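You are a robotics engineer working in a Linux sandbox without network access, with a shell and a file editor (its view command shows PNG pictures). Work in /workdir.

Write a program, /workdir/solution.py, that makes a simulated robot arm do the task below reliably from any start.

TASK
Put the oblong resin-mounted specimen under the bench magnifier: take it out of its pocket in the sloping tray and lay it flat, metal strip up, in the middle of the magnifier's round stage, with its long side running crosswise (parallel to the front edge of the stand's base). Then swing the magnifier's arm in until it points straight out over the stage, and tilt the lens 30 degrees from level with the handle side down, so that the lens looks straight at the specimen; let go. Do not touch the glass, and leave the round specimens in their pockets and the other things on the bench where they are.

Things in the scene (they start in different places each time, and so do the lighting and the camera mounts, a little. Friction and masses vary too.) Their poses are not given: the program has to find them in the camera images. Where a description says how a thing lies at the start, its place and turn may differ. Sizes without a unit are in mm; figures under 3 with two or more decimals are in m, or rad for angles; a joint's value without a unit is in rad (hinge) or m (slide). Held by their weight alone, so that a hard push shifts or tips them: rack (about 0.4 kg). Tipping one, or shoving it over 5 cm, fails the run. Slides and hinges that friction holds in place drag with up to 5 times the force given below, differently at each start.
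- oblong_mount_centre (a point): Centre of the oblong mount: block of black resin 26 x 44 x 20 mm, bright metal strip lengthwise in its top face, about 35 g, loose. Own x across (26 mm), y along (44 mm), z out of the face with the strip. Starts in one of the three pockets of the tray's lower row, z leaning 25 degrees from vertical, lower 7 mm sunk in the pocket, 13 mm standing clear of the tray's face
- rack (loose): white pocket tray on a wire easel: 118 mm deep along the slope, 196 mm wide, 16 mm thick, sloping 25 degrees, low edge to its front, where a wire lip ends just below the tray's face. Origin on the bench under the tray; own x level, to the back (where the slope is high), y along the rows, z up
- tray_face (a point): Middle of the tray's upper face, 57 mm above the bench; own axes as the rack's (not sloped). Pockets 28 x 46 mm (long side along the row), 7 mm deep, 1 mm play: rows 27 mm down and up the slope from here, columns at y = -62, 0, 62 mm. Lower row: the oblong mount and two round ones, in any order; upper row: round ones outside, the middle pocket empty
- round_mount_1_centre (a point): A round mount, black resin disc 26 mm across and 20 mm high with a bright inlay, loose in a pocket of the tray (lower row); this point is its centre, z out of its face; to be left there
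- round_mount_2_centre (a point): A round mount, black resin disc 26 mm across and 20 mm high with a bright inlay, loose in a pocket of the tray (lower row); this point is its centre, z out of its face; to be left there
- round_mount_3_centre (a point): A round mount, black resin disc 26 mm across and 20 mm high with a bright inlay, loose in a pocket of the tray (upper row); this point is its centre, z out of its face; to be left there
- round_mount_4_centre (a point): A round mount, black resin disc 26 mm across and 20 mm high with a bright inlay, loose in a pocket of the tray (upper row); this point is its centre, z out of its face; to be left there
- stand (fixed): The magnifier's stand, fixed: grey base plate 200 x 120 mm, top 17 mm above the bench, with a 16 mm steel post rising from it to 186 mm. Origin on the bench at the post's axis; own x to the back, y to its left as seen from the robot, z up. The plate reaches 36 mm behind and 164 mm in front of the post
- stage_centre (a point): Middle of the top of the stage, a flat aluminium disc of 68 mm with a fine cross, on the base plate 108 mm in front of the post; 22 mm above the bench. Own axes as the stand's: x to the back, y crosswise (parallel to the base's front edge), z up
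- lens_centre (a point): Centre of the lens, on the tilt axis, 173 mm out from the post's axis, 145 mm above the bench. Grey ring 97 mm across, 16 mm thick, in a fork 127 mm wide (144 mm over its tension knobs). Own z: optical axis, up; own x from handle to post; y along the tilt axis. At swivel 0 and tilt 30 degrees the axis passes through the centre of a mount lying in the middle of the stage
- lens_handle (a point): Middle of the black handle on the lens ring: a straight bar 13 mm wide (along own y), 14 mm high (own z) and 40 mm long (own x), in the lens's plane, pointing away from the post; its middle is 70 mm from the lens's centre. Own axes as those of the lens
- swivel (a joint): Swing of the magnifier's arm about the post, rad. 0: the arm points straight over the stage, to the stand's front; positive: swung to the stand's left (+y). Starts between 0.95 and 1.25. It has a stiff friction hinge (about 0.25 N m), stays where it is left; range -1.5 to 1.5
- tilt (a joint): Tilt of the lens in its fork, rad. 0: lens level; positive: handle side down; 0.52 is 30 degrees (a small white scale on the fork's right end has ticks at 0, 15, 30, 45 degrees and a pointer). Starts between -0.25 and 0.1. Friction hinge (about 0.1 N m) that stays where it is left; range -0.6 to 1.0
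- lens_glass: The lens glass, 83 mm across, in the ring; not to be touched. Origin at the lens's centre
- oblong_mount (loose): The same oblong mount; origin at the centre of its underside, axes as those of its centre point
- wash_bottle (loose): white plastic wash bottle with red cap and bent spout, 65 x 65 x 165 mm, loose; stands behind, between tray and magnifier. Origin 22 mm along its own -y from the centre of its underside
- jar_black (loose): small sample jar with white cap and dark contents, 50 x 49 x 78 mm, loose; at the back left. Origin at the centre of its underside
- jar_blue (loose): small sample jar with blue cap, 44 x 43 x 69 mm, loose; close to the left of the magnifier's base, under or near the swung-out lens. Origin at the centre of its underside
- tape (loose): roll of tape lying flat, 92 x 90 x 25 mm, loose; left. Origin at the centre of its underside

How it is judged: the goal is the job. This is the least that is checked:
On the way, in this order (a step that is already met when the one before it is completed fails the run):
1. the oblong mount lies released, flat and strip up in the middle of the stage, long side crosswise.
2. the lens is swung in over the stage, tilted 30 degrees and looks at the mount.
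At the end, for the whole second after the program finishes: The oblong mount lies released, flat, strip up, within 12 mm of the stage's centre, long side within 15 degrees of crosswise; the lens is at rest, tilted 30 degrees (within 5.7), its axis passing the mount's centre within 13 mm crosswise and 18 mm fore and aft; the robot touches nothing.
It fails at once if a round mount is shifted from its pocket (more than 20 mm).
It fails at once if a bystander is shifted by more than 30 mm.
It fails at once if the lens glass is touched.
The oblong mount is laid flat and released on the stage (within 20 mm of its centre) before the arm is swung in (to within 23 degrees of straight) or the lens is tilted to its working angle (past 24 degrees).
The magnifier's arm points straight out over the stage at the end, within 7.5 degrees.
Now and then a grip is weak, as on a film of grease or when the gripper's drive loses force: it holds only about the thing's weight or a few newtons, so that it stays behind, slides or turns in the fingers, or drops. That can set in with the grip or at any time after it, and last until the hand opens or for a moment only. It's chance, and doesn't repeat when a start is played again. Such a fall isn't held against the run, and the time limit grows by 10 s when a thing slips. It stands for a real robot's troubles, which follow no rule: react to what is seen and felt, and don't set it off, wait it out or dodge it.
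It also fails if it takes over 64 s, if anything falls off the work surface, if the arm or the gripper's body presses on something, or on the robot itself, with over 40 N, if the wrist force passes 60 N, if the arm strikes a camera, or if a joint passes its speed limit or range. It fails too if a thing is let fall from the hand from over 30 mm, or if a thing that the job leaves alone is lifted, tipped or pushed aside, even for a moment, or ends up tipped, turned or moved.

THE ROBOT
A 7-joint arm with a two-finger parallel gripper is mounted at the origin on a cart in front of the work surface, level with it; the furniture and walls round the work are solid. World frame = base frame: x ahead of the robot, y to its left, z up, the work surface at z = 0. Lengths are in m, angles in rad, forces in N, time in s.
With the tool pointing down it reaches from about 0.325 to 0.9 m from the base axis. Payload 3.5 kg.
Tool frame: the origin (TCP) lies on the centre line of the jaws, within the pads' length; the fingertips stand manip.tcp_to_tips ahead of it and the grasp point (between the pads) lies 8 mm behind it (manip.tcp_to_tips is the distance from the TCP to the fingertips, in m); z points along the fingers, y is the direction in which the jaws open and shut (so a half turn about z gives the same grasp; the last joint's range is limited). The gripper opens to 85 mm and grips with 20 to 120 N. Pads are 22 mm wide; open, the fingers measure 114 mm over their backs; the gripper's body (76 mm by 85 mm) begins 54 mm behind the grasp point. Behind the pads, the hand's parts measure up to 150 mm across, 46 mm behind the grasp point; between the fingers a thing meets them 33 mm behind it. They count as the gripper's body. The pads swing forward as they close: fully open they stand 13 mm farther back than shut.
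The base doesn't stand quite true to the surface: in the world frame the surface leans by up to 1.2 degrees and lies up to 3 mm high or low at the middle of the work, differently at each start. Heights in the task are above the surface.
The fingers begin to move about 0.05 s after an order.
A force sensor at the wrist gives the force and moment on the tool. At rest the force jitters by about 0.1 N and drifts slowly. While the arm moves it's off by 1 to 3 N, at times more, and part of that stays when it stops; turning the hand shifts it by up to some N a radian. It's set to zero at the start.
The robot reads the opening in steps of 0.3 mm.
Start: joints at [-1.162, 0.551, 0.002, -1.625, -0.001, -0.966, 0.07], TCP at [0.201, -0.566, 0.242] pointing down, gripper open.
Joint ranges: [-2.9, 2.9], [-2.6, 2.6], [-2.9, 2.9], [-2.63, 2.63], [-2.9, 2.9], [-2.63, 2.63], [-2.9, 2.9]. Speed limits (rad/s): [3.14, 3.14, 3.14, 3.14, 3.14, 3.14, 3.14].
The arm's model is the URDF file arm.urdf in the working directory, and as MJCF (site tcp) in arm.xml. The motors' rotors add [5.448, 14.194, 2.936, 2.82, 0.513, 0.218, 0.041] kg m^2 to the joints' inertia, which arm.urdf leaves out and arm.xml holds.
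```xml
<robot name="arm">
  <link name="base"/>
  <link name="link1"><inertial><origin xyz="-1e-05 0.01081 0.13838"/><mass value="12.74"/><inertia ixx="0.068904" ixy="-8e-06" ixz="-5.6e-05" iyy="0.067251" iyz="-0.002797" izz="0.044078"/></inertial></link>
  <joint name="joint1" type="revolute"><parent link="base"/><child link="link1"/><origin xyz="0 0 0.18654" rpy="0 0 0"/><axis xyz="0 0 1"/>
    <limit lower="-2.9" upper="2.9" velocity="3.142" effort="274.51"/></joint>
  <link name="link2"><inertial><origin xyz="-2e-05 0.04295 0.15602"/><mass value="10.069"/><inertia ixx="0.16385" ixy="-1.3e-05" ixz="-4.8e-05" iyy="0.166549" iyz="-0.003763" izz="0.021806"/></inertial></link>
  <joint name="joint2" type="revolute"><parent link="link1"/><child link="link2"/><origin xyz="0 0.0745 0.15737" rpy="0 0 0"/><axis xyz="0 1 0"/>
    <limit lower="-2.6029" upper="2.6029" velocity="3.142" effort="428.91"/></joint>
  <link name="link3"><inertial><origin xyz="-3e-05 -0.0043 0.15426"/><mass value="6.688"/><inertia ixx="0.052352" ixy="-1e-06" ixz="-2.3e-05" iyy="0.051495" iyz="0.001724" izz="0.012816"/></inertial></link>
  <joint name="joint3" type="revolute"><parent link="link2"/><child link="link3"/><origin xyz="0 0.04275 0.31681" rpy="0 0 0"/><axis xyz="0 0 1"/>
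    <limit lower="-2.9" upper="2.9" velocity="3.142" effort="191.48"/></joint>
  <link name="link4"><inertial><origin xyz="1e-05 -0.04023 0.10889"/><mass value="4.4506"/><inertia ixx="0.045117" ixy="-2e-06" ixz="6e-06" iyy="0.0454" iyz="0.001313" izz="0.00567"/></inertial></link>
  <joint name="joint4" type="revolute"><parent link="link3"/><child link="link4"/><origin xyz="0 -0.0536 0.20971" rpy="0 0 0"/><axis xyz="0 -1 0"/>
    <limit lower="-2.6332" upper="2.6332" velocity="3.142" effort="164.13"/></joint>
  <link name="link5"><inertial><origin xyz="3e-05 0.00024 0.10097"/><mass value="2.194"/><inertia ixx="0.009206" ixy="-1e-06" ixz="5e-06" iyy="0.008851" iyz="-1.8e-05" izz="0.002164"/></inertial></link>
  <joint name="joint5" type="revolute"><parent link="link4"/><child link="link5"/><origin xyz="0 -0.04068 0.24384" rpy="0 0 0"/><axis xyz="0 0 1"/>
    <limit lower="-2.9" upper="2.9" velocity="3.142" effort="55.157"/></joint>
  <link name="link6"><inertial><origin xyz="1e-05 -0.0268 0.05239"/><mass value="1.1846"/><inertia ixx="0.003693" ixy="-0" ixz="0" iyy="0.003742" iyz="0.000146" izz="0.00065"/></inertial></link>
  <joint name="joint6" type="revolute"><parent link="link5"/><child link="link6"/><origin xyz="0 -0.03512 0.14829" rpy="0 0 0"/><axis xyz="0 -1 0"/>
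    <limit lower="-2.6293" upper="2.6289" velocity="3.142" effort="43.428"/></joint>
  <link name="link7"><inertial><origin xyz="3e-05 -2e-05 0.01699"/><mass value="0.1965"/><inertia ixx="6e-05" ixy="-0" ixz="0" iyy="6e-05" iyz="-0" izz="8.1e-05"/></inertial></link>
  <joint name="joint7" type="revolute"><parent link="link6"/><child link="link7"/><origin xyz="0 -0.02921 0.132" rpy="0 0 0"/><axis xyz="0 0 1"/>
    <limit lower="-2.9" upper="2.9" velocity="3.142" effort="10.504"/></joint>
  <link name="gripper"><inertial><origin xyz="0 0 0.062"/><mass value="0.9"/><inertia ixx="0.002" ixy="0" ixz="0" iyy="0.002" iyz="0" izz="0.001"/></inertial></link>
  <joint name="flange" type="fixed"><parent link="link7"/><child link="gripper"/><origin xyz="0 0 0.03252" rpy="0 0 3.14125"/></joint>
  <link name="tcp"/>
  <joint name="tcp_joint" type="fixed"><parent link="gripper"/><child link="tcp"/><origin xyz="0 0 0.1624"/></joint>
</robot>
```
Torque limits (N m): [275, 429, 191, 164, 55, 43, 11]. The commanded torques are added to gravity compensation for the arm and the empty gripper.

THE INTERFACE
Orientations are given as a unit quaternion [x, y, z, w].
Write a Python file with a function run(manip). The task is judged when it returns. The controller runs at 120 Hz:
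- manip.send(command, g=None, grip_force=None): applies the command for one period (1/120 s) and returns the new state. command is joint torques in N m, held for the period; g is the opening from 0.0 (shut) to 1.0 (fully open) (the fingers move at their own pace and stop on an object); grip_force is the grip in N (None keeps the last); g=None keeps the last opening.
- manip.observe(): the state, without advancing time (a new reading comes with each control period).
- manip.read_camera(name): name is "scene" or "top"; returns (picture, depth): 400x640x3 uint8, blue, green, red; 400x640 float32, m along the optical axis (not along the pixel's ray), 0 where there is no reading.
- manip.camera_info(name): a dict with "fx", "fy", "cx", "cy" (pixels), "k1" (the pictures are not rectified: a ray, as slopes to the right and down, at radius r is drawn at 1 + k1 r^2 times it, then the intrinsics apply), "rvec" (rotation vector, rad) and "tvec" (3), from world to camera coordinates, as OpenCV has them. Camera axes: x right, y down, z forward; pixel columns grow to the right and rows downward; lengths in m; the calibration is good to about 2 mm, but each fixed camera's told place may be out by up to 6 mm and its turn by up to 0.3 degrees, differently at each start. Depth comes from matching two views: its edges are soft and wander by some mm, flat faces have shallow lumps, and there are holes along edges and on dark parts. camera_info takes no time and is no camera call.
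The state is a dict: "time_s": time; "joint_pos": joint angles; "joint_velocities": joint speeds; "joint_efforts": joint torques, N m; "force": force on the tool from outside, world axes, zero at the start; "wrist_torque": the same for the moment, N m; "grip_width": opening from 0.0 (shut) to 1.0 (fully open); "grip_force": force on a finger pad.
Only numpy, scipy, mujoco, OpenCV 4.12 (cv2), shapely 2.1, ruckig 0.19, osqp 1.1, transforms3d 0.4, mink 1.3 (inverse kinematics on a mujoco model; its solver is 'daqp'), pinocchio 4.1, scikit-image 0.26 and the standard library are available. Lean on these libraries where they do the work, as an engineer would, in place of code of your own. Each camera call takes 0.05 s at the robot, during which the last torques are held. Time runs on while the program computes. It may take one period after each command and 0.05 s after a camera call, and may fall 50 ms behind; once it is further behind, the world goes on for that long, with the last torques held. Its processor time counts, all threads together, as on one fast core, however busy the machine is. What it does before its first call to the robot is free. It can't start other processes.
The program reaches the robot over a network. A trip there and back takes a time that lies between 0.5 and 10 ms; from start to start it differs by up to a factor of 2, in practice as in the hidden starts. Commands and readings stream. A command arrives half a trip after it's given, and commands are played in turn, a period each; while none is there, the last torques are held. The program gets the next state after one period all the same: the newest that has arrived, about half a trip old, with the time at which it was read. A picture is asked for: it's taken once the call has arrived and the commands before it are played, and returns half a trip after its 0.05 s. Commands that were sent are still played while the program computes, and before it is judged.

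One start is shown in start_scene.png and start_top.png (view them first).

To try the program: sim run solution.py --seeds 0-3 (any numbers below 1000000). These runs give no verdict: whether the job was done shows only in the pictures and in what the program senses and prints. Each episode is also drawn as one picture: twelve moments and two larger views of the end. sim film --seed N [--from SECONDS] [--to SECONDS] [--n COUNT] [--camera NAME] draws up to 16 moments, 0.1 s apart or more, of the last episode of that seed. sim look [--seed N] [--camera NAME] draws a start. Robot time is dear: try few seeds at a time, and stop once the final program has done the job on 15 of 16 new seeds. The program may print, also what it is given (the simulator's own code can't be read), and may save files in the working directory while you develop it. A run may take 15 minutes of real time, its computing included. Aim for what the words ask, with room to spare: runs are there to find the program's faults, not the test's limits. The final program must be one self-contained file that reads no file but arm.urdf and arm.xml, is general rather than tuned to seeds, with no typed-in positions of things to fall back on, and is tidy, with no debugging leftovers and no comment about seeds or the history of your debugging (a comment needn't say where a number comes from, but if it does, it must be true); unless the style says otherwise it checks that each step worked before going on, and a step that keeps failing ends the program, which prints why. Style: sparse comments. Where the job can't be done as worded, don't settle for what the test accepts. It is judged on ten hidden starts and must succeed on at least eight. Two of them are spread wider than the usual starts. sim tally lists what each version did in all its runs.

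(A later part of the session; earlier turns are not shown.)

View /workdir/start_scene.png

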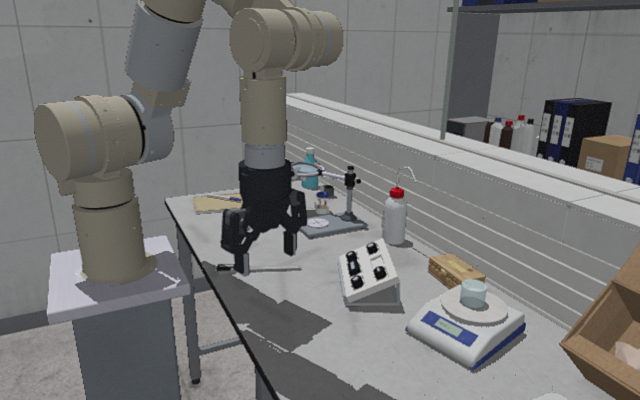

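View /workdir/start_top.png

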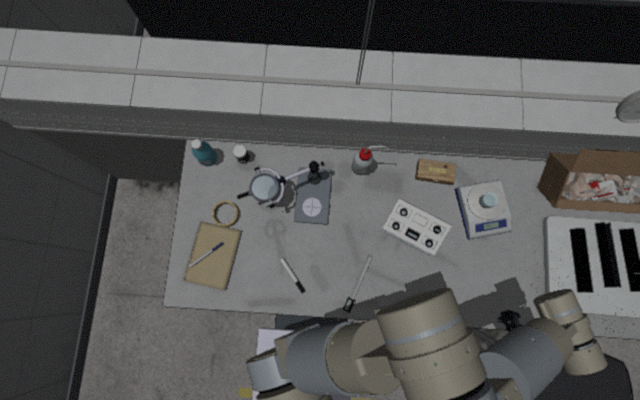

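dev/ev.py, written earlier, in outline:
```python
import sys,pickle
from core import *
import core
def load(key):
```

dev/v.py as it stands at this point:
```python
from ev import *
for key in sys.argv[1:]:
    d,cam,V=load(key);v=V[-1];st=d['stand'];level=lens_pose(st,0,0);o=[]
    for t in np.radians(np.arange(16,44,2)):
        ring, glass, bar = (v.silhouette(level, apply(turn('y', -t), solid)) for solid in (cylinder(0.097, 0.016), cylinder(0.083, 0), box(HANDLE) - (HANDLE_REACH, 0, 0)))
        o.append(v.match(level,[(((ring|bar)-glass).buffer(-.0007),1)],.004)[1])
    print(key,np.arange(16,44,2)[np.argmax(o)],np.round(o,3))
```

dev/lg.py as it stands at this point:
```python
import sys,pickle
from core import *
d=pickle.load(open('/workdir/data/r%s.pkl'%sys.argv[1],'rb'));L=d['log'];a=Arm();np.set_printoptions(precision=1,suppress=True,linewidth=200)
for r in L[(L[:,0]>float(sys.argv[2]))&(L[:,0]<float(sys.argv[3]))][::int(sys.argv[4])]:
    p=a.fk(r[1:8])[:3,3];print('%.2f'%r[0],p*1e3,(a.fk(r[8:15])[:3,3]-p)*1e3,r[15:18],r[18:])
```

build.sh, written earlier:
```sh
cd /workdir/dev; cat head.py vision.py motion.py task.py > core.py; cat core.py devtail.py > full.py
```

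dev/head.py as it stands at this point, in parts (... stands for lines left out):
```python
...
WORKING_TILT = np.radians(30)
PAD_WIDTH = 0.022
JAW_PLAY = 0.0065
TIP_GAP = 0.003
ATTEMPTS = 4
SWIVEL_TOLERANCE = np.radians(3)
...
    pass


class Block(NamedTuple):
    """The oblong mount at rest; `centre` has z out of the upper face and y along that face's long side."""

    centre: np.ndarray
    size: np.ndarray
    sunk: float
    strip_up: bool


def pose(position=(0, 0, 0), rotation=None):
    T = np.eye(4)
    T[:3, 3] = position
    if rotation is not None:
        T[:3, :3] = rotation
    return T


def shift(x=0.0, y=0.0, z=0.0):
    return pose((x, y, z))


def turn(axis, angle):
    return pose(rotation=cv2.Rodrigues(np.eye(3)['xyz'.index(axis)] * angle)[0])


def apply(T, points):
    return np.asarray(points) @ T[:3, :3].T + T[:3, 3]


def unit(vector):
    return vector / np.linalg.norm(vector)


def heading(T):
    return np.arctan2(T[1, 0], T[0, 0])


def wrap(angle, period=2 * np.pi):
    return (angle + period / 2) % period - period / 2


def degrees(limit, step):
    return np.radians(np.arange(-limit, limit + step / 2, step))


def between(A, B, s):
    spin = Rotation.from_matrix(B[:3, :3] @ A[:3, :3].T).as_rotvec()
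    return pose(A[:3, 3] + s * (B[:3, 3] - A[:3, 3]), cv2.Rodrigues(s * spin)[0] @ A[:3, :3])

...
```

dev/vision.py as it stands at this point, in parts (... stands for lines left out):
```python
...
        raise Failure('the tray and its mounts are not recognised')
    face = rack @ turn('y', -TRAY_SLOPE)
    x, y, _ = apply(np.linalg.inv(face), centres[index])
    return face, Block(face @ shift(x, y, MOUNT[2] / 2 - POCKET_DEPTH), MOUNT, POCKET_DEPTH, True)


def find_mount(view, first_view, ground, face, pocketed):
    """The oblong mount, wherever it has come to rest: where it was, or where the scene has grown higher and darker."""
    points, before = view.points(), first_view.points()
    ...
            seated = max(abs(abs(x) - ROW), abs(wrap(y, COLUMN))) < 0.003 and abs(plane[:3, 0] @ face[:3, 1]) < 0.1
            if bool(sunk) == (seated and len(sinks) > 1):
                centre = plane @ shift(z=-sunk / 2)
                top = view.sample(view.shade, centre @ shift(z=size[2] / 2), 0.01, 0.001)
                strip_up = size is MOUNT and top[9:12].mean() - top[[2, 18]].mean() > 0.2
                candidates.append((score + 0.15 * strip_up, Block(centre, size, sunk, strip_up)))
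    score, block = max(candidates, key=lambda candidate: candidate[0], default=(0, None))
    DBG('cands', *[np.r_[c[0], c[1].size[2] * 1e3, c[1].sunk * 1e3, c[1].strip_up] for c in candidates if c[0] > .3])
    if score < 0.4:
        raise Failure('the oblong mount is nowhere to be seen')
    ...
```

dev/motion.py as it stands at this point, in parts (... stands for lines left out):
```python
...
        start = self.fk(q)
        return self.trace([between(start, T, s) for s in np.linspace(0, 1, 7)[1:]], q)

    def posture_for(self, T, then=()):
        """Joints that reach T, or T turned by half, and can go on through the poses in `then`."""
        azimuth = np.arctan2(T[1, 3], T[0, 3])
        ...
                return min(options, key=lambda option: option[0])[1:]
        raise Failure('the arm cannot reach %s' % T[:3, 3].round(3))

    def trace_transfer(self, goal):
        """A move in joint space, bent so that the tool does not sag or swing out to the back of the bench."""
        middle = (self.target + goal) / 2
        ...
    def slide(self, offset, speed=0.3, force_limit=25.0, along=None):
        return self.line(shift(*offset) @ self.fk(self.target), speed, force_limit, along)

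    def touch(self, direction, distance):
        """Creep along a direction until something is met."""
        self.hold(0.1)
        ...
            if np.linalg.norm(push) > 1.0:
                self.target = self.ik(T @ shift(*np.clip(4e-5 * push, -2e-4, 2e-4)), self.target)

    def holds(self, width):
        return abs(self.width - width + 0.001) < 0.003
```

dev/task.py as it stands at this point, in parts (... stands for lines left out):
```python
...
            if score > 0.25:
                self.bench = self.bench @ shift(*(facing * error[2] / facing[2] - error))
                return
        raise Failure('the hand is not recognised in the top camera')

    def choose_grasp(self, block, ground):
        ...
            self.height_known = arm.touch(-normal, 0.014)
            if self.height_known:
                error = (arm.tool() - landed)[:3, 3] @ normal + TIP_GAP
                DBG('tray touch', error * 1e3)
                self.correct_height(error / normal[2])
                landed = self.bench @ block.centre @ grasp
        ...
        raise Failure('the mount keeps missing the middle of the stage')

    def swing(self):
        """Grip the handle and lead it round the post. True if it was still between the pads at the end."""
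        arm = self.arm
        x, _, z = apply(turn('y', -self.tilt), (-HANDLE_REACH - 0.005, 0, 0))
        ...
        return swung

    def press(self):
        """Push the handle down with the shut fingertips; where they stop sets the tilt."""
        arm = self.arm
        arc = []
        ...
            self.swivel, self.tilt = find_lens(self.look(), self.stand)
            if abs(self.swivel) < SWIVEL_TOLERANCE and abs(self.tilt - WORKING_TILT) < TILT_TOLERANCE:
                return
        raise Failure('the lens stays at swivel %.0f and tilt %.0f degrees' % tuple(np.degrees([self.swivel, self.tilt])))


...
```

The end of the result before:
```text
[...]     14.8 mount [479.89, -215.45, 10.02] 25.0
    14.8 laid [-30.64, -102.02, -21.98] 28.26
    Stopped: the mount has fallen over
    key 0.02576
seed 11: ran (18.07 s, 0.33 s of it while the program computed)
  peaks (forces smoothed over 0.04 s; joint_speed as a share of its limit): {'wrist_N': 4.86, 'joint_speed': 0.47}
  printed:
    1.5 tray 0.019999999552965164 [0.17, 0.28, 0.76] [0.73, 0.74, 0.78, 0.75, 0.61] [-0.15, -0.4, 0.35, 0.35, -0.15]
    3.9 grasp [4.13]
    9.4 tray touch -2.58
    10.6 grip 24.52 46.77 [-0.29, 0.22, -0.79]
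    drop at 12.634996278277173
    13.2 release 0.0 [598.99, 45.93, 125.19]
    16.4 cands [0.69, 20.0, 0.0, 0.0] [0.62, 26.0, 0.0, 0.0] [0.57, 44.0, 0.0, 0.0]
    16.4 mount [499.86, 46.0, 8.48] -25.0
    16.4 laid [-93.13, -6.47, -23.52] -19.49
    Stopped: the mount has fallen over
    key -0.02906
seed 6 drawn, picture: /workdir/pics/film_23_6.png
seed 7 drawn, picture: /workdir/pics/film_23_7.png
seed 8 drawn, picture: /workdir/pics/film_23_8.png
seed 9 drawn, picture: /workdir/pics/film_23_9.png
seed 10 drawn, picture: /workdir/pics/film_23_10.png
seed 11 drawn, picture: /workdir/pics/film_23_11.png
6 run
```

```bash
cd /workdir; cat > dev/v.py <<'E'
from ev import *
rows=[]
for key in sys.argv[1:]:
    d,cam,V=load(key);b=find_mount(V[-1],V[0],HeightMap(V[0]),d['face'],Block(*d['pocketed']))
    c=Camera(d['info']['scene']);c.pose=np.linalg.inv(d['bench'])@c.pose;r=[]
    for cc,img in((cam,V[-1].colour),(c,d['scene'].astype('f4'))):
        u0=cc.project(b.centre[:3,3]).astype(int);im=cv2.resize(np.clip(img[u0[1]-35:u0[1]+35,u0[0]-35:u0[0]+35]*1.5,0,255).astype('u1'),None,fx=7,fy=7,interpolation=cv2.INTER_CUBIC)
        for u in cc.project(apply(b.centre,box(b.size))): cv2.circle(im,tuple(np.rint((u-u0+35)*7+3).astype(int).tolist()),1,(0,0,255),-1)
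        r.append(im)
    rows.append(np.hstack(r))
rows+=[0*rows[0]]*(len(rows)%2)
cv2.imwrite('pics/a.png',np.vstack([np.hstack(rows[i:i+2]) for i in range(0,len(rows),2)]))
E
cp dev/v.py dev/showdrop.py; python dev/v.py -0.06418 -0.03851 0.02189 -0.04890 0.02576 -0.02906
```

View /workdir/pics/a.png

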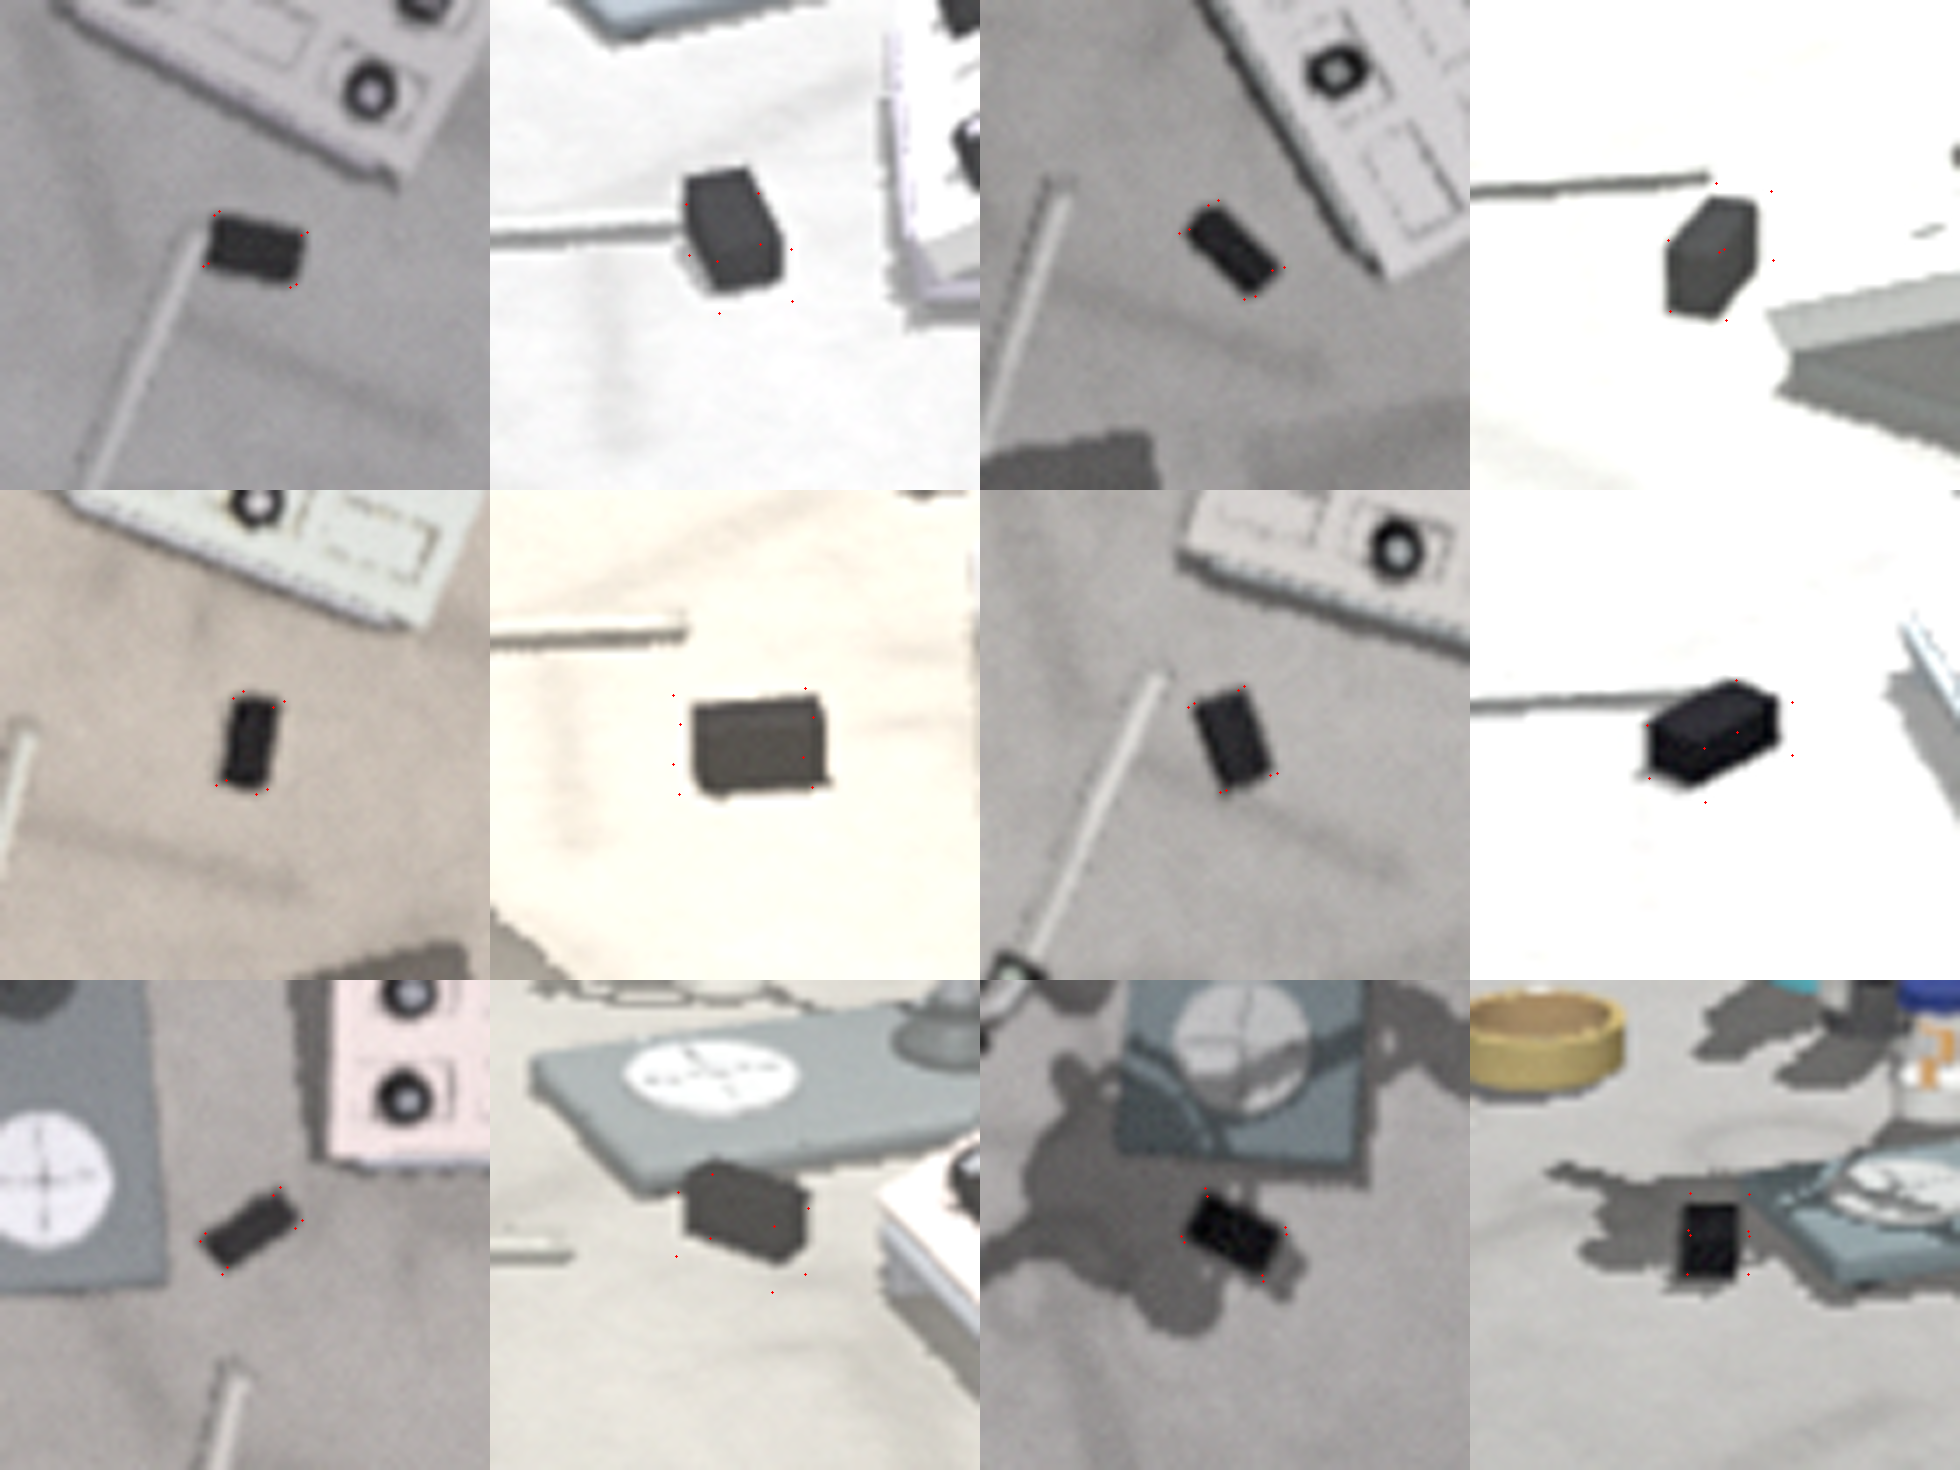

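```bash
cd /workdir; python dev/lg.py -0.03851 9.2 11.8 10; python - <<'E'
s=open('dev/head.py').read()
i=s.index("class Block");j=s.index("def pose(")
s=s[:i]+s[j:]
s+='''class Block(NamedTuple):
    """The oblong mount at rest, in the bench frame. `centre` has z out of whichever face is uppermost."""

    centre: np.ndarray
    size: np.ndarray
    strip: np.ndarray  # outward normal of the face with the strip, in the centre's axes
    sure: bool = True  # False if the strip might as well be on the opposite face
    sunk: float = 0.0

    def in_axes(self, R):
        return self._replace(centre=self.centre @ R, size=np.abs(self.size @ R[:3, :3]).round(6),
                             strip=np.rint(self.strip @ R[:3, :3]))


class Grasp(NamedTuple):
    """Jaws along the block's y, the hand leaning towards its +x; `tool` is in the block's frame."""

    block: Block
    lean: float
    tool: np.ndarray

    @property
    def width(self):
        return self.block.size[1]

    @property
    def turns(self):
        """Whether the block is set down with its +x face up, which brings the strip nearer to the top."""
        return self.lean > 0 and self.block.strip[0] > self.block.strip[2]

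    @property
    def outcome(self):
        return (self.block.in_axes(turn('y', np.pi / 2)) if self.turns else self.block)._replace(sunk=0.0)

    def put(self, floor):
        """The tool pose that sets the block down on a level frame, and the block as it will then lie."""
        block = self.outcome
        block = block._replace(centre=floor @ shift(z=block.size[2] / 2))
        if not self.turns:
            return block.centre @ self.tool, block
        # It is let go standing on an edge, a little short of the quarter turn, and settles by itself.
        edge = block.size * (0.5, 0, -0.5)
        tipped = block.centre @ shift(*edge) @ turn('y', SETTLING_ANGLE) @ shift(*-edge)
        return tipped @ turn('y', -np.pi / 2) @ self.tool, block


'''
s=s.replace("TIP_GAP = 0.003","TIP_GAP = 0.002\nSETTLING_ANGLE = np.radians(20)\nLEANS = np.radians([35, 45, 25, 55, 15])")
open('dev/head.py','w').write(s)

s=open('dev/vision.py').read()
s=s.replace("MOUNT, POCKET_DEPTH, True)","MOUNT, UP, sunk=POCKET_DEPTH)")
i=s.index("                top = view.sample(");j=s.index("    score, block = max(")
s=s[:i]+'''                if size is not MOUNT:
                    candidates.append((score, Block(centre, size, np.array([1.0, 0, 0]), False, sunk)))
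                elif shows_strip(view, centre @ shift(z=size[2] / 2)):
                    candidates.append((score + 0.15, Block(centre, size, UP, True, sunk)))
                else:
                    candidates.append((score, Block(centre, size, -UP, True, sunk)))
'''+s[j:]
s=s.replace("c[1].strip_up]","c[1].strip[2]]")
s=s.replace('''def find_mount(''','''def shows_strip(view, face):
    """Whether a bright line runs along the y axis of this face of the mount."""
    profile = view.sample(view.shade, face, 0.012, 0.001).mean(1)
    ridge = (profile[8:-8] - np.maximum(profile[:-16], profile[16:])).max()
    DBG('ridge', ridge) if ridge > .1 else 0
    return ridge > 0.2


def find_mount(''')
open('dev/vision.py','w').write(s)

s=open('dev/motion.py').read()
i=s.index("    def posture_for");j=s.index("    def trace_transfer")
s=s[:i]+'''    def posture_for(self, poses):
        """Joints that reach the first pose and can go on through the others, or None."""
        azimuth = np.arctan2(poses[0][1, 3], poses[0][0, 3])
        # The last two seeds roll the forearm over, which reaches closer to the base.
        for upper, fore, wrist in ((0.0, 0.0, -0.5), (0.0, 0.3, 0.5), (-0.5, 2.3, -0.7), (0.5, -2.3, -0.7)):
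            seed = np.array([azimuth - 0.6 * upper, 0.55, upper, -2.1, fore, wrist, 0.0])
            seed[6] = heading(np.linalg.inv(self.fk(seed)) @ poses[0])
            try:
                q = end = self.ik(poses[0], seed)
                for T in poses[1:]:
                    end = self.trace_line(T, end)[-1]
            except Failure:
                continue
            return q
        return None

    def effort(self, q):
        return np.abs(q - self.target).max() + 0.5 * np.abs(q[[2, 4, 6]]).sum()

    def go_to_start(self, poses):
        """Move to the first pose, with the hand whichever way round is easier; returns the poses as taken."""
        options = [[T @ flip for T in poses] for flip in FLIPS]
        options = [(q, taken) for taken in options if (q := self.posture_for(taken[:1] + taken[1::4])) is not None]
        if not options:
            raise Failure('the arm cannot reach %s' % poses[0][:3, 3].round(3))
        q, taken = min(options, key=lambda option: self.effort(option[0]))
        self.transfer(q)
        return taken

'''+s[j:]
s=s.replace('''    def touch(self''','''    def rise_to(self, height):
        self.slide(UP * max(height - self.fk(self.target)[2, 3], 0.005))

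    def touch(self''')
s=s.replace('''    def holds(self, width):
        return abs(self.width - width + 0.001) < 0.003
''','''    def holds(self, width):
        return abs(self.width - width + 0.001) < 0.003

    def holds_firmly(self, width):
        return self.holds(width) and self.state['grip_force'] > 0.4 * self.squeeze

    def tips(self, width):
        """How far the fingertips stand ahead of the TCP; the pads swing on 57 mm links."""
        return self.manip.tcp_to_tips - 0.057 + np.sqrt(0.057 ** 2 - (width / 2 - 0.005) ** 2)
''')
open('dev/motion.py','w').write(s)
E
sed -i 's/^HAND_DOWN = .*/&\nFLIPS = (np.eye(4), np.diag([-1.0, -1.0, 1.0, 1.0]))/' dev/head.py
cat > dev/task.py <<'E'
class Planner:
    """Chooses how to take the mount and where to put it, so that it ends strip up on the stage."""

    def __init__(self, arm, bench, stage, ground):
        self.arm, self.bench, self.stage, self.ground = arm, bench, stage, ground
        self.hands, self.finishes = {}, {}

    def hand_points(self, width):
        """Points filling the hand and wrist when open round this width, with a margin behind the fingers."""
        if width not in self.hands:
            side, tips = width / 2 + JAW_PLAY, self.arm.tips(width + 2 * JAW_PLAY)
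            parts = (  # half the extent in x, y range, z range, spacing
                (0.011, (side, side + 0.007), (-0.035, tips), 0.011),
                (0.011, (side + 0.014, side + 0.014), (-0.035, tips - 0.006), 0.011),
                (0.023, (0, max(0.069, side + 0.033)), (-0.105, -0.04), 0.015),
                (0.041, (0, 0.046), (-0.16, -0.062), 0.016),
                (0.052, (0, 0.052), (-0.26, -0.16), 0.02),
                (0.09, (0, 0.09), (-0.39, -0.26), 0.03))
            half = np.vstack([list(itertools.product(*(np.linspace(a, b, int(np.ceil((b - a) / spacing)) + 1)
                                                       for a, b in ((-x, x), y, z)))) for x, y, z, spacing in parts])
            self.hands[width] = np.vstack([half, half * (1, -1, 1)])
        return self.hands[width]

    def is_free(self, tool, width):
        wrist = apply(tool, (0, 0, -0.327))
        hand = apply(tool, self.hand_points(width))
        return np.hypot(*wrist[:2]) > 0.27 and wrist[0] < 0.72 and (self.ground.at(hand) - hand[:, 2]).max() < 0.004

    def approach(self, tool, lean, normal=UP):
        """World poses down to a tool pose: at travelling height, just clear of the block, and there."""
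        end = self.bench @ tool
        clear = shift(*0.028 * normal) @ end
        return [pose((*clear[:2, 3], 0.19 if lean else 0.135), clear[:3, :3]), clear, end]

    def reach_for(self, grasp):
        poses = self.approach(grasp.block.centre @ grasp.tool, grasp.lean, grasp.block.centre[:3, 2])
        poses[0][2, 3] = max(poses[0][2, 3], 0.16)
        return self.arm.posture_for(poses), poses

    def grasps(self, block):
        for quarter in range(4):
            facing = block.in_axes(turn('z', quarter * np.pi / 2))
            if not facing.sure:
                facing = facing._replace(strip=np.abs(facing.strip))
            by_ends = facing.size[1] > facing.size[0]
            leans = [0.0] if quarter < 2 and not (by_ends and block.sunk and block.strip[2] > 0) else []
            if by_ends and facing.strip[0] > facing.strip[2]:
                leans += [lean for lean in LEANS if facing.sure or lean < np.radians(50)]
            for lean, flip in itertools.product(leans, FLIPS):
                room = facing.size[2] / 2 - facing.sunk - TIP_GAP - PAD_WIDTH / 2 * np.sin(lean)
                past_centre = min(room / np.cos(lean), 0.005, 0.025 - facing.size[2] / 2)
                tool = turn('y', lean) @ shift(z=self.arm.tips(facing.size[1]) - past_centre) @ HAND_DOWN @ flip
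                if (facing.sunk and not lean) or self.is_free(facing.centre @ tool, facing.size[1]):
                    yield Grasp(facing, lean, tool)

    def set_down(self, grasp, floor):
        """(joints, poses, the block afterwards) for putting it on a floor frame, or None."""
        tool, block = grasp.put(floor)
        poses = self.approach(tool, grasp.lean)
        q = self.arm.posture_for(poses)
        return None if q is None else (q, poses, block)

    def finish(self, grasp):
        """The easier way of laying the block on the stage as it should lie, or None."""
        outcome = grasp.outcome
        if outcome.strip[2] < 1:
            return None
        key = grasp.tool.round(5).tobytes(), outcome.size.tobytes()
        if key not in self.finishes:
            across = outcome.size[1] < outcome.size[0]
            floors = [self.stage @ turn('z', np.pi / 2 * across) @ flip for flip in FLIPS]
            moves = [self.set_down(grasp, floor) for floor in floors
                     if (across and not grasp.lean) or self.is_free(grasp.put(floor)[0], grasp.width)]
            self.finishes[key] = [move for move in moves if move]
        return min(self.finishes[key], key=lambda move: self.arm.effort(move[0]), default=None)

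    def moves_needed(self, grasp):
        return 1 if self.finish(grasp) else 3 if grasp.outcome.strip[2] < 0 else 2

    def choose_grasp(self, block):
        grasps = list(self.grasps(block))
        for needed in (1, 2, 3):
            options = [(grasp, *self.reach_for(grasp)) for grasp in grasps if self.moves_needed(grasp) == needed]
            options = [option for option in options if option[1] is not None]
            if options:
                return min(options, key=lambda option: self.arm.effort(option[1]) + 50 * option[0].width)
        raise Failure('the mount lies where the hand cannot get at it')

    def choose_rest(self, grasp):
        """A move to an open spot on the bench from which the block is one move nearer to the stage."""
        needed = self.moves_needed(grasp)
        cluttered = np.pad(ndimage.uniform_filter(self.ground.heights, 3)[1:-1, 1:-1] > 0.005, 1, constant_values=True)
        room = (ndimage.distance_transform_edt(~cluttered) * self.ground.CELL)[::7, ::7].ravel()
        spots = self.ground.xy[::7, ::7].reshape(-1, 2)
        radius = np.linalg.norm(spots, axis=1)
        spots = spots[(room > 0.045) & (radius > 0.36) & (radius < 0.62) & (spots[:, 0] > 0.33)]
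        for spot in sorted(spots, key=lambda xy: np.linalg.norm(xy - self.stage[:2, 3] + (0.1, 0.1)))[:40]:
            for yaw in degrees(165, 30):
                floor = shift(*spot) @ turn('z', yaw)
                tool, block = grasp.put(floor)
                if not self.is_free(tool, grasp.width):
                    continue
                onward = [option for option in self.grasps(block) if self.moves_needed(option) < needed]
                move = onward and self.set_down(grasp, floor)
                if move and any(self.reach_for(option)[0] is not None for option in onward):
                    return move
        raise Failure('there is no room on the bench to turn the mount over')


class Job:
    def __init__(self, manip):
        self.arm = Arm()
        self.arm.connect(manip)
        self.manip = manip
        self.camera = Camera(manip.camera_info('top'))
        self.parked = self.arm.target - (0.25, 0, 0, 0, 0, 0, 0)
        self.height_known = False

    def picture(self, frames=5):
        self.arm.rest()
        return View(self.camera, [self.manip.read_camera('top') for _ in range(frames)])

    def look(self):
        self.arm.transfer(self.parked)
        return self.picture()

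    def show_hand(self, place=(0.46, 0.0, 0.24)):
        """A view of the hand held face-on to the camera, and the tool's pose in the bench frame."""
        facing = unit(place - apply(self.bench, self.camera.eye))
        across = unit(np.cross((0.4, 0.9, 0.0), facing))
        shown = pose(place, np.c_[facing, across, np.cross(facing, across)])
        self.arm.transfer(self.arm.ik(shown, np.array([-1.0, 1.0, 0.3, -2.0, 1.2, -1.4, 0.0])))
        self.arm.hold(0.1)
        view = self.picture(4)
        return view, np.linalg.inv(self.bench) @ self.arm.tool()

    def correct_height(self, error):
        self.bench[2, 3] += error

    def survey(self):
        view = self.first_view = self.look()
        self.bench = self.camera.level(view)
        self.ground = HeightMap(view)
        self.face, self.pocketed = find_tray(view, self.ground)
        self.stand = find_stand(view, self.ground)
        self.swivel, self.tilt = find_lens(view, self.stand)
        self.stage = self.stand @ shift(-STAGE_REACH, 0, STAGE_HEIGHT)

    def calibrate(self):
        """Take the camera's sideways error out of the bench frame."""
        for place in ((0.46, 0.0, 0.24), (0.42, 0.04, 0.27)):
            view, tool = self.show_hand(place)
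            seen, score = find_hand(view, tool)
            error, ray = seen - tool[:3, 3], seen - self.camera.eye
            DBG('hand', error * 1e3, score)
            if score > 0.25:
                self.bench = self.bench @ shift(*(ray * error[2] / ray[2] - error))
                return
        raise Failure('the hand is not recognised in the top camera')

    def pick(self, grasp, q, poses):
        """Lift the mount to travelling height; False if it stayed behind or the grip would not hold."""
        arm, opening = self.arm, grasp.width + 2 * JAW_PLAY
        above, clear, landed = poses
        normal = unit((clear - landed)[:3, 3])
        arm.opening = opening
        arm.transfer(q)
        if not arm.line(clear, force_limit=10):
            return False
        if not self.height_known:
            self.height_known = arm.line(shift(*0.003 * normal) @ landed, 0.04, 5) and arm.touch(-normal, 0.013)
            if not self.height_known:
                return False
            error = (arm.tool() - landed)[:3, 3] @ normal + TIP_GAP + arm.tips(grasp.width) - arm.tips(opening)
            DBG('tray touch', error * 1e3)
            self.correct_height(error / normal[2])
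            landed = shift(z=error / normal[2]) @ landed
        for _ in range(3):
            if not arm.line(landed, 0.04, 5) and (arm.tool() - landed)[:3, 3] @ normal > 0.006:
                return False
            arm.grip()
            DBG('grip', arm.width * 1e3, arm.state['grip_force'], (np.linalg.inv(landed) @ arm.tool())[:3, 3] * 1e3)
            if arm.holds_firmly(grasp.width):
                arm.line(clear, 0.08)
                if arm.holds_firmly(grasp.width):
                    arm.rise_to(0.19 if grasp.lean else 0.125)
                    return arm.holds(grasp.width)
                DBG('weak', arm.width * 1e3, arm.state['grip_force'])
                if not (arm.holds(grasp.width) and arm.line(landed, 0.04, 5)):
                    return False
            elif not arm.holds(grasp.width):
                return False
            arm.set_jaws(opening)
            arm.hold(0.2)
        return False

    def check_strip_side(self, grasp):
        """Show the camera one of the two faces that may carry the strip."""
        view, tool = self.show_hand()
        centre = tool @ np.linalg.inv(grasp.tool)
        side = np.sign(centre[2, 0])
        face = centre @ turn('y', side * np.pi / 2) @ shift(z=grasp.block.size[0] / 2)
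        if grasp.block.size[2] > grasp.block.size[1]:
            face = face @ turn('z', np.pi / 2)
        strip = np.array([side if shows_strip(view, face) else -side, 0, 0])
        DBG('strip side', strip)
        return grasp._replace(block=grasp.block._replace(strip=strip, sure=True))

    def place(self, grasp, q, poses):
        """Set the mount down by touch; False if it was lost on the way."""
        arm, landed = self.arm, poses[-1]
        arm.transfer(q)
        if not (arm.holds(grasp.width) and arm.line(poses[1], 0.25, 10)):
            return False
        if arm.line(shift(z=0.004) @ landed, 0.05, 5) and arm.touch(-UP, 0.01):
            error = arm.tool()[2, 3] - landed[2, 3]
            DBG('place touch', error * 1e3, arm.width * 1e3, arm.state['grip_force'])
            if grasp.block.sunk and abs(error) < 0.002 and arm.holds_firmly(grasp.width):
                self.correct_height(error)
        return arm.holds(grasp.width)

    def move_mount(self, block, planner):
        """One pick and place. Returns how the mount lies if it was put down for another, else None."""
        arm = self.arm
        grasp, q, poses = planner.choose_grasp(block)
        DBG('grasp', grasp.block.size * 1e3, grasp.block.strip, np.degrees(grasp.lean), q)
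        resting = None
        if self.pick(grasp, q, poses):
            if not grasp.block.sure and grasp.block.strip[0]:
                grasp = self.check_strip_side(grasp)
            arm.rest()
            finish = planner.finish(grasp)
            q, poses, block = finish or planner.choose_rest(grasp)
            DBG('to', bool(finish), block.centre[:3, 3] * 1e3, np.degrees(heading(block.centre)), q)
            if self.place(grasp, q, poses) and not finish:
                resting = block
        DBG('release', arm.width * 1e3, arm.tool()[:3, 3] * 1e3)
        arm.set_jaws(grasp.width + 2 * JAW_PLAY)
        if grasp.block.sunk and arm.tool()[2, 2] > -0.97:
            arm.slide(-0.02 * arm.tool()[:3, 2])
        arm.rise_to(0.19)
        return resting

    def lay_mount(self):
        block, ground = self.pocketed, self.ground
        for _ in range(6):
            self.arm.rest()
            block = self.move_mount(block, Planner(self.arm, self.bench, self.stage, ground))
            if block is not None:
                continue
            view = self.look()
            block = find_mount(view, self.first_view, self.ground, self.face, self.pocketed)
            error = np.linalg.inv(self.stage) @ block.centre
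            DBG('laid', error[:3, 3] * 1e3, np.degrees(wrap(heading(error), np.pi)))
            if (block.strip[2] > 0 and np.hypot(*error[:2, 3]) < 0.006
                    and abs(wrap(heading(error), np.pi)) < np.radians(7)):
                return
            # Without the mount itself, which lay elsewhere in the first view.
            ground = HeightMap(view)
            ground.heights = np.minimum(ground.heights, self.ground.heights)
        raise Failure('the mount could not be laid in the middle of the stage')

    def swing(self):
        """Grip the handle and lead it round the post. True if it was still between the pads at the end."""
        arm = self.arm
        x, _, z = apply(turn('y', -self.tilt), (-HANDLE_REACH - 0.005, 0, 0))
        arc = [self.bench @ lens_pose(self.stand, swivel, 0) @ shift(x, 0, z - 0.002) @ HAND_DOWN
               for swivel in np.linspace(self.swivel, 0, 13)]
        arm.opening = 0.04
        _, *arc = arm.go_to_start([pose((*arc[0][:2, 3], 0.25), arc[0][:3, :3])] + arc)
        if not (arm.line(shift(z=0.035) @ arc[0], force_limit=12) and arm.line(arc[0], 0.07, 8)):
            return False
        arm.grip()
        DBG('handle', arm.width * 1e3, arm.state['grip_force'], (np.linalg.inv(arc[0]) @ arm.tool())[:3, 3] * 1e3)
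        swung = arm.holds(HANDLE[1]) and arm.follow(arm.trace(arc[1:], arm.target), 2.0 * abs(self.swivel), 35)
        arm.hold(0.25)
        DBG('swung', arm.width * 1e3, arm.state['grip_force'], arm.state['force'], (np.linalg.inv(arc[-1]) @ arm.tool())[:3, 3] * 1e3)
        swung = swung and arm.holds(HANDLE[1])
        arm.set_jaws(0.03)
        if swung:
            self.swivel = 0.0
            arm.slide(UP * 0.045)
        return swung

    def press(self, goal):
        """Push the handle down with the shut fingertips; where they stop sets the tilt."""
        arm = self.arm
        arc = []
        for tilt in np.linspace(self.tilt - 0.2, goal, 9):
            x, _, z = apply(turn('y', -tilt), (-0.068, 0, HANDLE[2] / 2))
            arc.append(self.bench @ lens_pose(self.stand, self.swivel, 0)
                       @ shift(x - PAD_WIDTH / 2, 0, z + arm.tips(0)) @ HAND_DOWN)
        arm.set_jaws(0.0)
        _, *arc = arm.go_to_start([pose((*arc[0][:2, 3], max(0.2, arc[0][2, 3] + 0.005)), arc[0][:3, :3])] + arc)
        if arm.line(arc[0], 0.1, 10):
            arm.follow(arm.trace(arc[1:], arm.target), 1.8)
        arm.hold(0.2)
        DBG('pressed', arm.state['force'], (np.linalg.inv(arc[-1]) @ arm.tool())[:3, 3] * 1e3)

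    def aim_lens(self):
        goal = WORKING_TILT
        for _ in range(3):
            swung = abs(self.swivel) < SWIVEL_TOLERANCE or self.swing()
            if swung:
                self.press(goal)
            self.arm.rise_to(0.24)
            self.swivel, self.tilt = find_lens(self.look(), self.stand)
            short = WORKING_TILT - self.tilt
            if abs(self.swivel) < SWIVEL_TOLERANCE and abs(short) < TILT_TOLERANCE:
                return
            if short < -TILT_TOLERANCE:
                break
            if swung and TILT_TOLERANCE < short < 2 * TILT_TOLERANCE:
                goal = WORKING_TILT + short / 2
        raise Failure('the lens stays at swivel %.0f and tilt %.0f degrees' % tuple(np.degrees([self.swivel, self.tilt])))


def run(manip):
    job = Job(manip)
    try:
        job.survey()
        job.calibrate()
        job.lay_mount()
        job.aim_lens()
    except Failure as reason:
        print('Stopped:', reason)
E
sed -i '/^ATTEMPTS/d' dev/head.py
cat > dev/plan2.py <<'E'
from ev import *
import time,glob
class M: tcp_to_tips=.011
a=Arm();a.manip=M();park=np.array([-1.412,0.551,0.002,-1.625,-0.001,-0.966,0.07])
def stats(goal,g,w):
    J=a.trace_transfer(goal);P=CubicSpline(np.linspace(0,1,len(J)),J);s=np.linspace(0,1,25)
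    ov=max((g.ground.at(h:=apply(a.fk(q),g.hand_points(w)))-h[:,2]).max() for q in P(s));a.target=goal
    return 'r%.1f/c%d'%(abs(P(s,1)).max(),-ov*1e3)
def solve(d,ground,b,truth=1):
    a.target=park;out=[];t=time.process_time()
    try:
      for n in range(5):
        p=Planner(a,d['bench'],d['stand']@shift(-.108,0,.022),ground);g,q,poses=p.choose_grasp(b);s=stats(q,p,g.width)
        if not g.block.sure and g.block.strip[0]: g=g._replace(block=g.block._replace(strip=np.array([truth,0,0.]),sure=True))
        f=p.finish(g);q,poses,b=f or p.choose_rest(g)
        out.append('[%d %d %s > %s %s]'%(g.width*1e3,round(np.degrees(g.lean)),s,'stage' if f else b.centre[:2,3].round(2),stats(q,p,g.width)))
        if f:break
    except Failure as e: out.append('FAIL '+str(e))
    return '%.1fs '%(time.process_time()-t)+' '.join(out)
if __name__=='__main__':
  for key in "-0.06418 -0.03851 0.02189 -0.04890 0.02576 -0.02906".split():
    d,cam,V=load(key);g0=HeightMap(V[0]);face,pk=find_tray(V[0],g0);b=find_mount(V[-1],V[0],g0,face,pk)
    g=HeightMap(V[-1]);g.heights=np.minimum(g.heights,g0.heights)
    print(key,b.size,b.strip,b.sure);print('  pocket',solve(d,g0,pk))
    for tr in((1,) if b.sure else(1,-1)): print('  ',solve(d,g,b,tr))
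E
sh dev/build.sh;  OMP_NUM_THREADS=1 OPENBLAS_NUM_THREADS=1 python dev/plan2.py
```

```text
9.21 [ 407.8 -356.4   51.9] [-1.7  0.2 -0.1] [-0.3  0.3 -0.6] [38.9  0.  39. ]
9.29 [ 406.9 -356.1   51.4] [-0.8 -0.1  0.3] [-0.8  0.2 -0.7] [38.9  0.  39. ]
9.38 [ 406.7 -356.2   51.8] [-0.6 -0.  -0.1] [-0.8  0.3 -0.1] [38.9  0.   0. ]
9.46 [ 406.2 -356.2   51.7] [-0.  0.  0.] [-0.9  0.1 -0.6] [34.4  0.   0. ]
9.54 [ 406.  -356.3   51.9] [ 0.1  0.1 -0.1] [-1.   0.2 -0.3] [25.2 23.8  0. ]
9.62 [ 406.1 -356.2   51.8] [ 0.1  0.  -0. ] [-0.9  0.5  0.2] [25.2 23.9  0. ]
9.71 [ 406.1 -356.2   51.8] [ 0.1  0.  -0.1] [-1.5  1.4  2.4] [24.5 48.1  0. ]
9.79 [ 406.1 -356.1   51.8] [0.  0.  0.1] [-0.7  0.3 -0.7] [25.5 15.8  0. ]
9.88 [ 406.2 -356.    51.9] [-0.1 -0.1  0.1] [-0.6  0.2 -0.4] [25.8  7.1  0. ]
9.96 [ 406.2 -356.1   51.9] [-0.1 -0.  -0. ] [-0.6  0.1 -0.4] [25.8  6.4  0. ]
10.04 [ 406.1 -356.1   51.9] [ 0.1 -0.   0. ] [-0.7  0.3 -0.5] [25.8  6.3  0. ]
10.12 [ 406.  -356.1   51.9] [ 0.1 -0.1  0. ] [-0.7  0.4 -0.4] [25.8  6.3  0. ]
10.21 [ 406.1 -356.1   51.9] [ 0.1 -0.   0. ] [-0.9  0.4 -0.2] [26.1  0.1 39. ]
10.29 [ 406.1 -356.1   51.9] [ 0.1 -0.  -0. ] [-0.7  0.5 -0.1] [37.6  0.  39. ]
10.38 [ 406.1 -356.1   51.9] [ 0. -0. -0.] [-0.8  0.3 -0.2] [38.9  0.  39. ]
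10.46 [ 406.1 -356.1   51.9] [ 0.1 -0.  -0. ] [-0.7  0.2 -0.2] [38.9  0.  39. ]
10.54 [ 406.1 -356.1   51.9] [ 0.1 -0.  -0. ] [-0.8  0.3 -0.1] [38.9  0.  39. ]
10.62 [ 406.1 -356.1   51.9] [ 0.1 -0.  -0. ] [-0.7  0.4 -0.2] [38.9  0.   0. ]
10.71 [ 406.1 -356.1   51.9] [ 0. -0. -0.] [-0.8  0.3 -0.3] [29.6  0.   0. ]
10.79 [ 406.1 -356.1   52. ] [ 0.1 -0.  -0. ] [-0.7  0.3 -0.4] [25.2 23.8  0. ]
10.88 [ 406.1 -356.1   52. ] [ 0.  -0.  -0.1] [-2.4  2.6  7.3] [24.5 49.3  0. ]
10.96 [ 406.1 -356.1   52. ] [0.  0.1 0.1] [-0.8  0.8  1.1] [24.5 47.9  0. ]
11.04 [ 406.1 -356.1   51.9] [ 0.  -0.   0.1] [-0.7  0.5 -0.5] [25.8  6.2  0. ]
11.12 [ 406.1 -356.1   52. ] [0.  0.  0.1] [-0.7  0.5 -0.5] [25.8  2.3  0. ]
11.21 [ 406.1 -356.1   52. ] [-0.  0.  0.] [-0.6  0.5 -0.4] [25.8  2.   0. ]
11.29 [ 406.1 -356.1   52.1] [-0.  0. -0.] [-0.6  0.3 -0.5] [25.8  2.   0. ]
11.38 [ 406.1 -356.1   52.1] [-0.  0. -0.] [-0.7  0.5 -0.3] [25.8  2.  39. ]
11.46 [ 406.1 -356.1   52.1] [-0.  0. -0.] [-0.5  0.4 -0.2] [30.6  0.  39. ]
11.54 [ 406.1 -356.1   52.1] [-0.  0. -0.] [-0.6  0.4 -0.3] [38.9  0.  39. ]
11.62 [ 406.1 -356.1   52.1] [ 0.  0. -0.] [-0.5  0.3 -0.1] [38.9  0.  39. ]
11.71 [ 406.1 -356.1   52.1] [ 0.  0. -0.] [-0.6  0.4 -0.2] [38.9  0.  39. ]
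11.79 [ 406.1 -356.1   52.1] [ 0.  0. -0.] [-0.4  0.2 -0.4] [38.9  0.  39. ]
-0.06418 [0.026 0.044 0.02 ] [-0. -0. -1.] True
  pocket 0.0s [26 0 r1.6/c101 > stage r0.6/c100]
   0.2s [44 15 r1.1/c177 > [ 0.39 -0.09] r2.3/c159] [44 35 r2.3/c153 > stage r2.1/c158]
-0.03851 [0.02  0.044 0.026] [1. 0. 0.] False
  pocket 0.0s [26 0 r1.5/c103 > stage r0.6/c103]
   0.1s [44 35 r0.7/c178 > stage r2.3/c155]
   0.1s [44 35 r0.7/c178 > [ 0.42 -0.03] r1.1/c160] [44 25 r1.7/c170 > stage r2.5/c157]
0.02189 [0.02  0.044 0.026] [1. 0. 0.] False
  pocket 0.0s [26 0 r1.4/c96 > stage r1.3/c96]
   0.1s [44 45 r0.9/c175 > stage r1.3/c160]
   0.2s [44 45 r0.9/c175 > [ 0.5  -0.17] r1.5/c170] [44 35 r2.3/c150 > stage r1.8/c158]
-0.04890 [0.026 0.044 0.02 ] [-0. -0. -1.] True
  pocket 0.0s [26 0 r1.3/c22 > stage r1.4/c101]
   0.2s [44 35 r0.6/c175 > [ 0.53 -0.12] r2.3/c136] [44 15 r1.1/c179 > stage r2.9/c156]
0.02576 [0.02  0.044 0.026] [1. 0. 0.] False
  pocket 0.0s [26 0 r1.5/c100 > stage r1.0/c100]
   0.1s [44 25 r1.4/c168 > stage r2.4/c151]
   0.1s [44 25 r1.4/c168 > [ 0.44 -0.23] r2.5/c169] [44 25 r1.1/c178 > stage r2.5/c61]
-0.02906 [0.026 0.044 0.02 ] [-0. -0. -1.] True
  pocket 0.0s [26 0 r2.0/c18 > stage r1.1/c101]
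   0.2s [44 35 r1.3/c173 > [ 0.5  -0.06] r2.4/c156] [44 15 r1.3/c179 > stage r2.5/c154]
```

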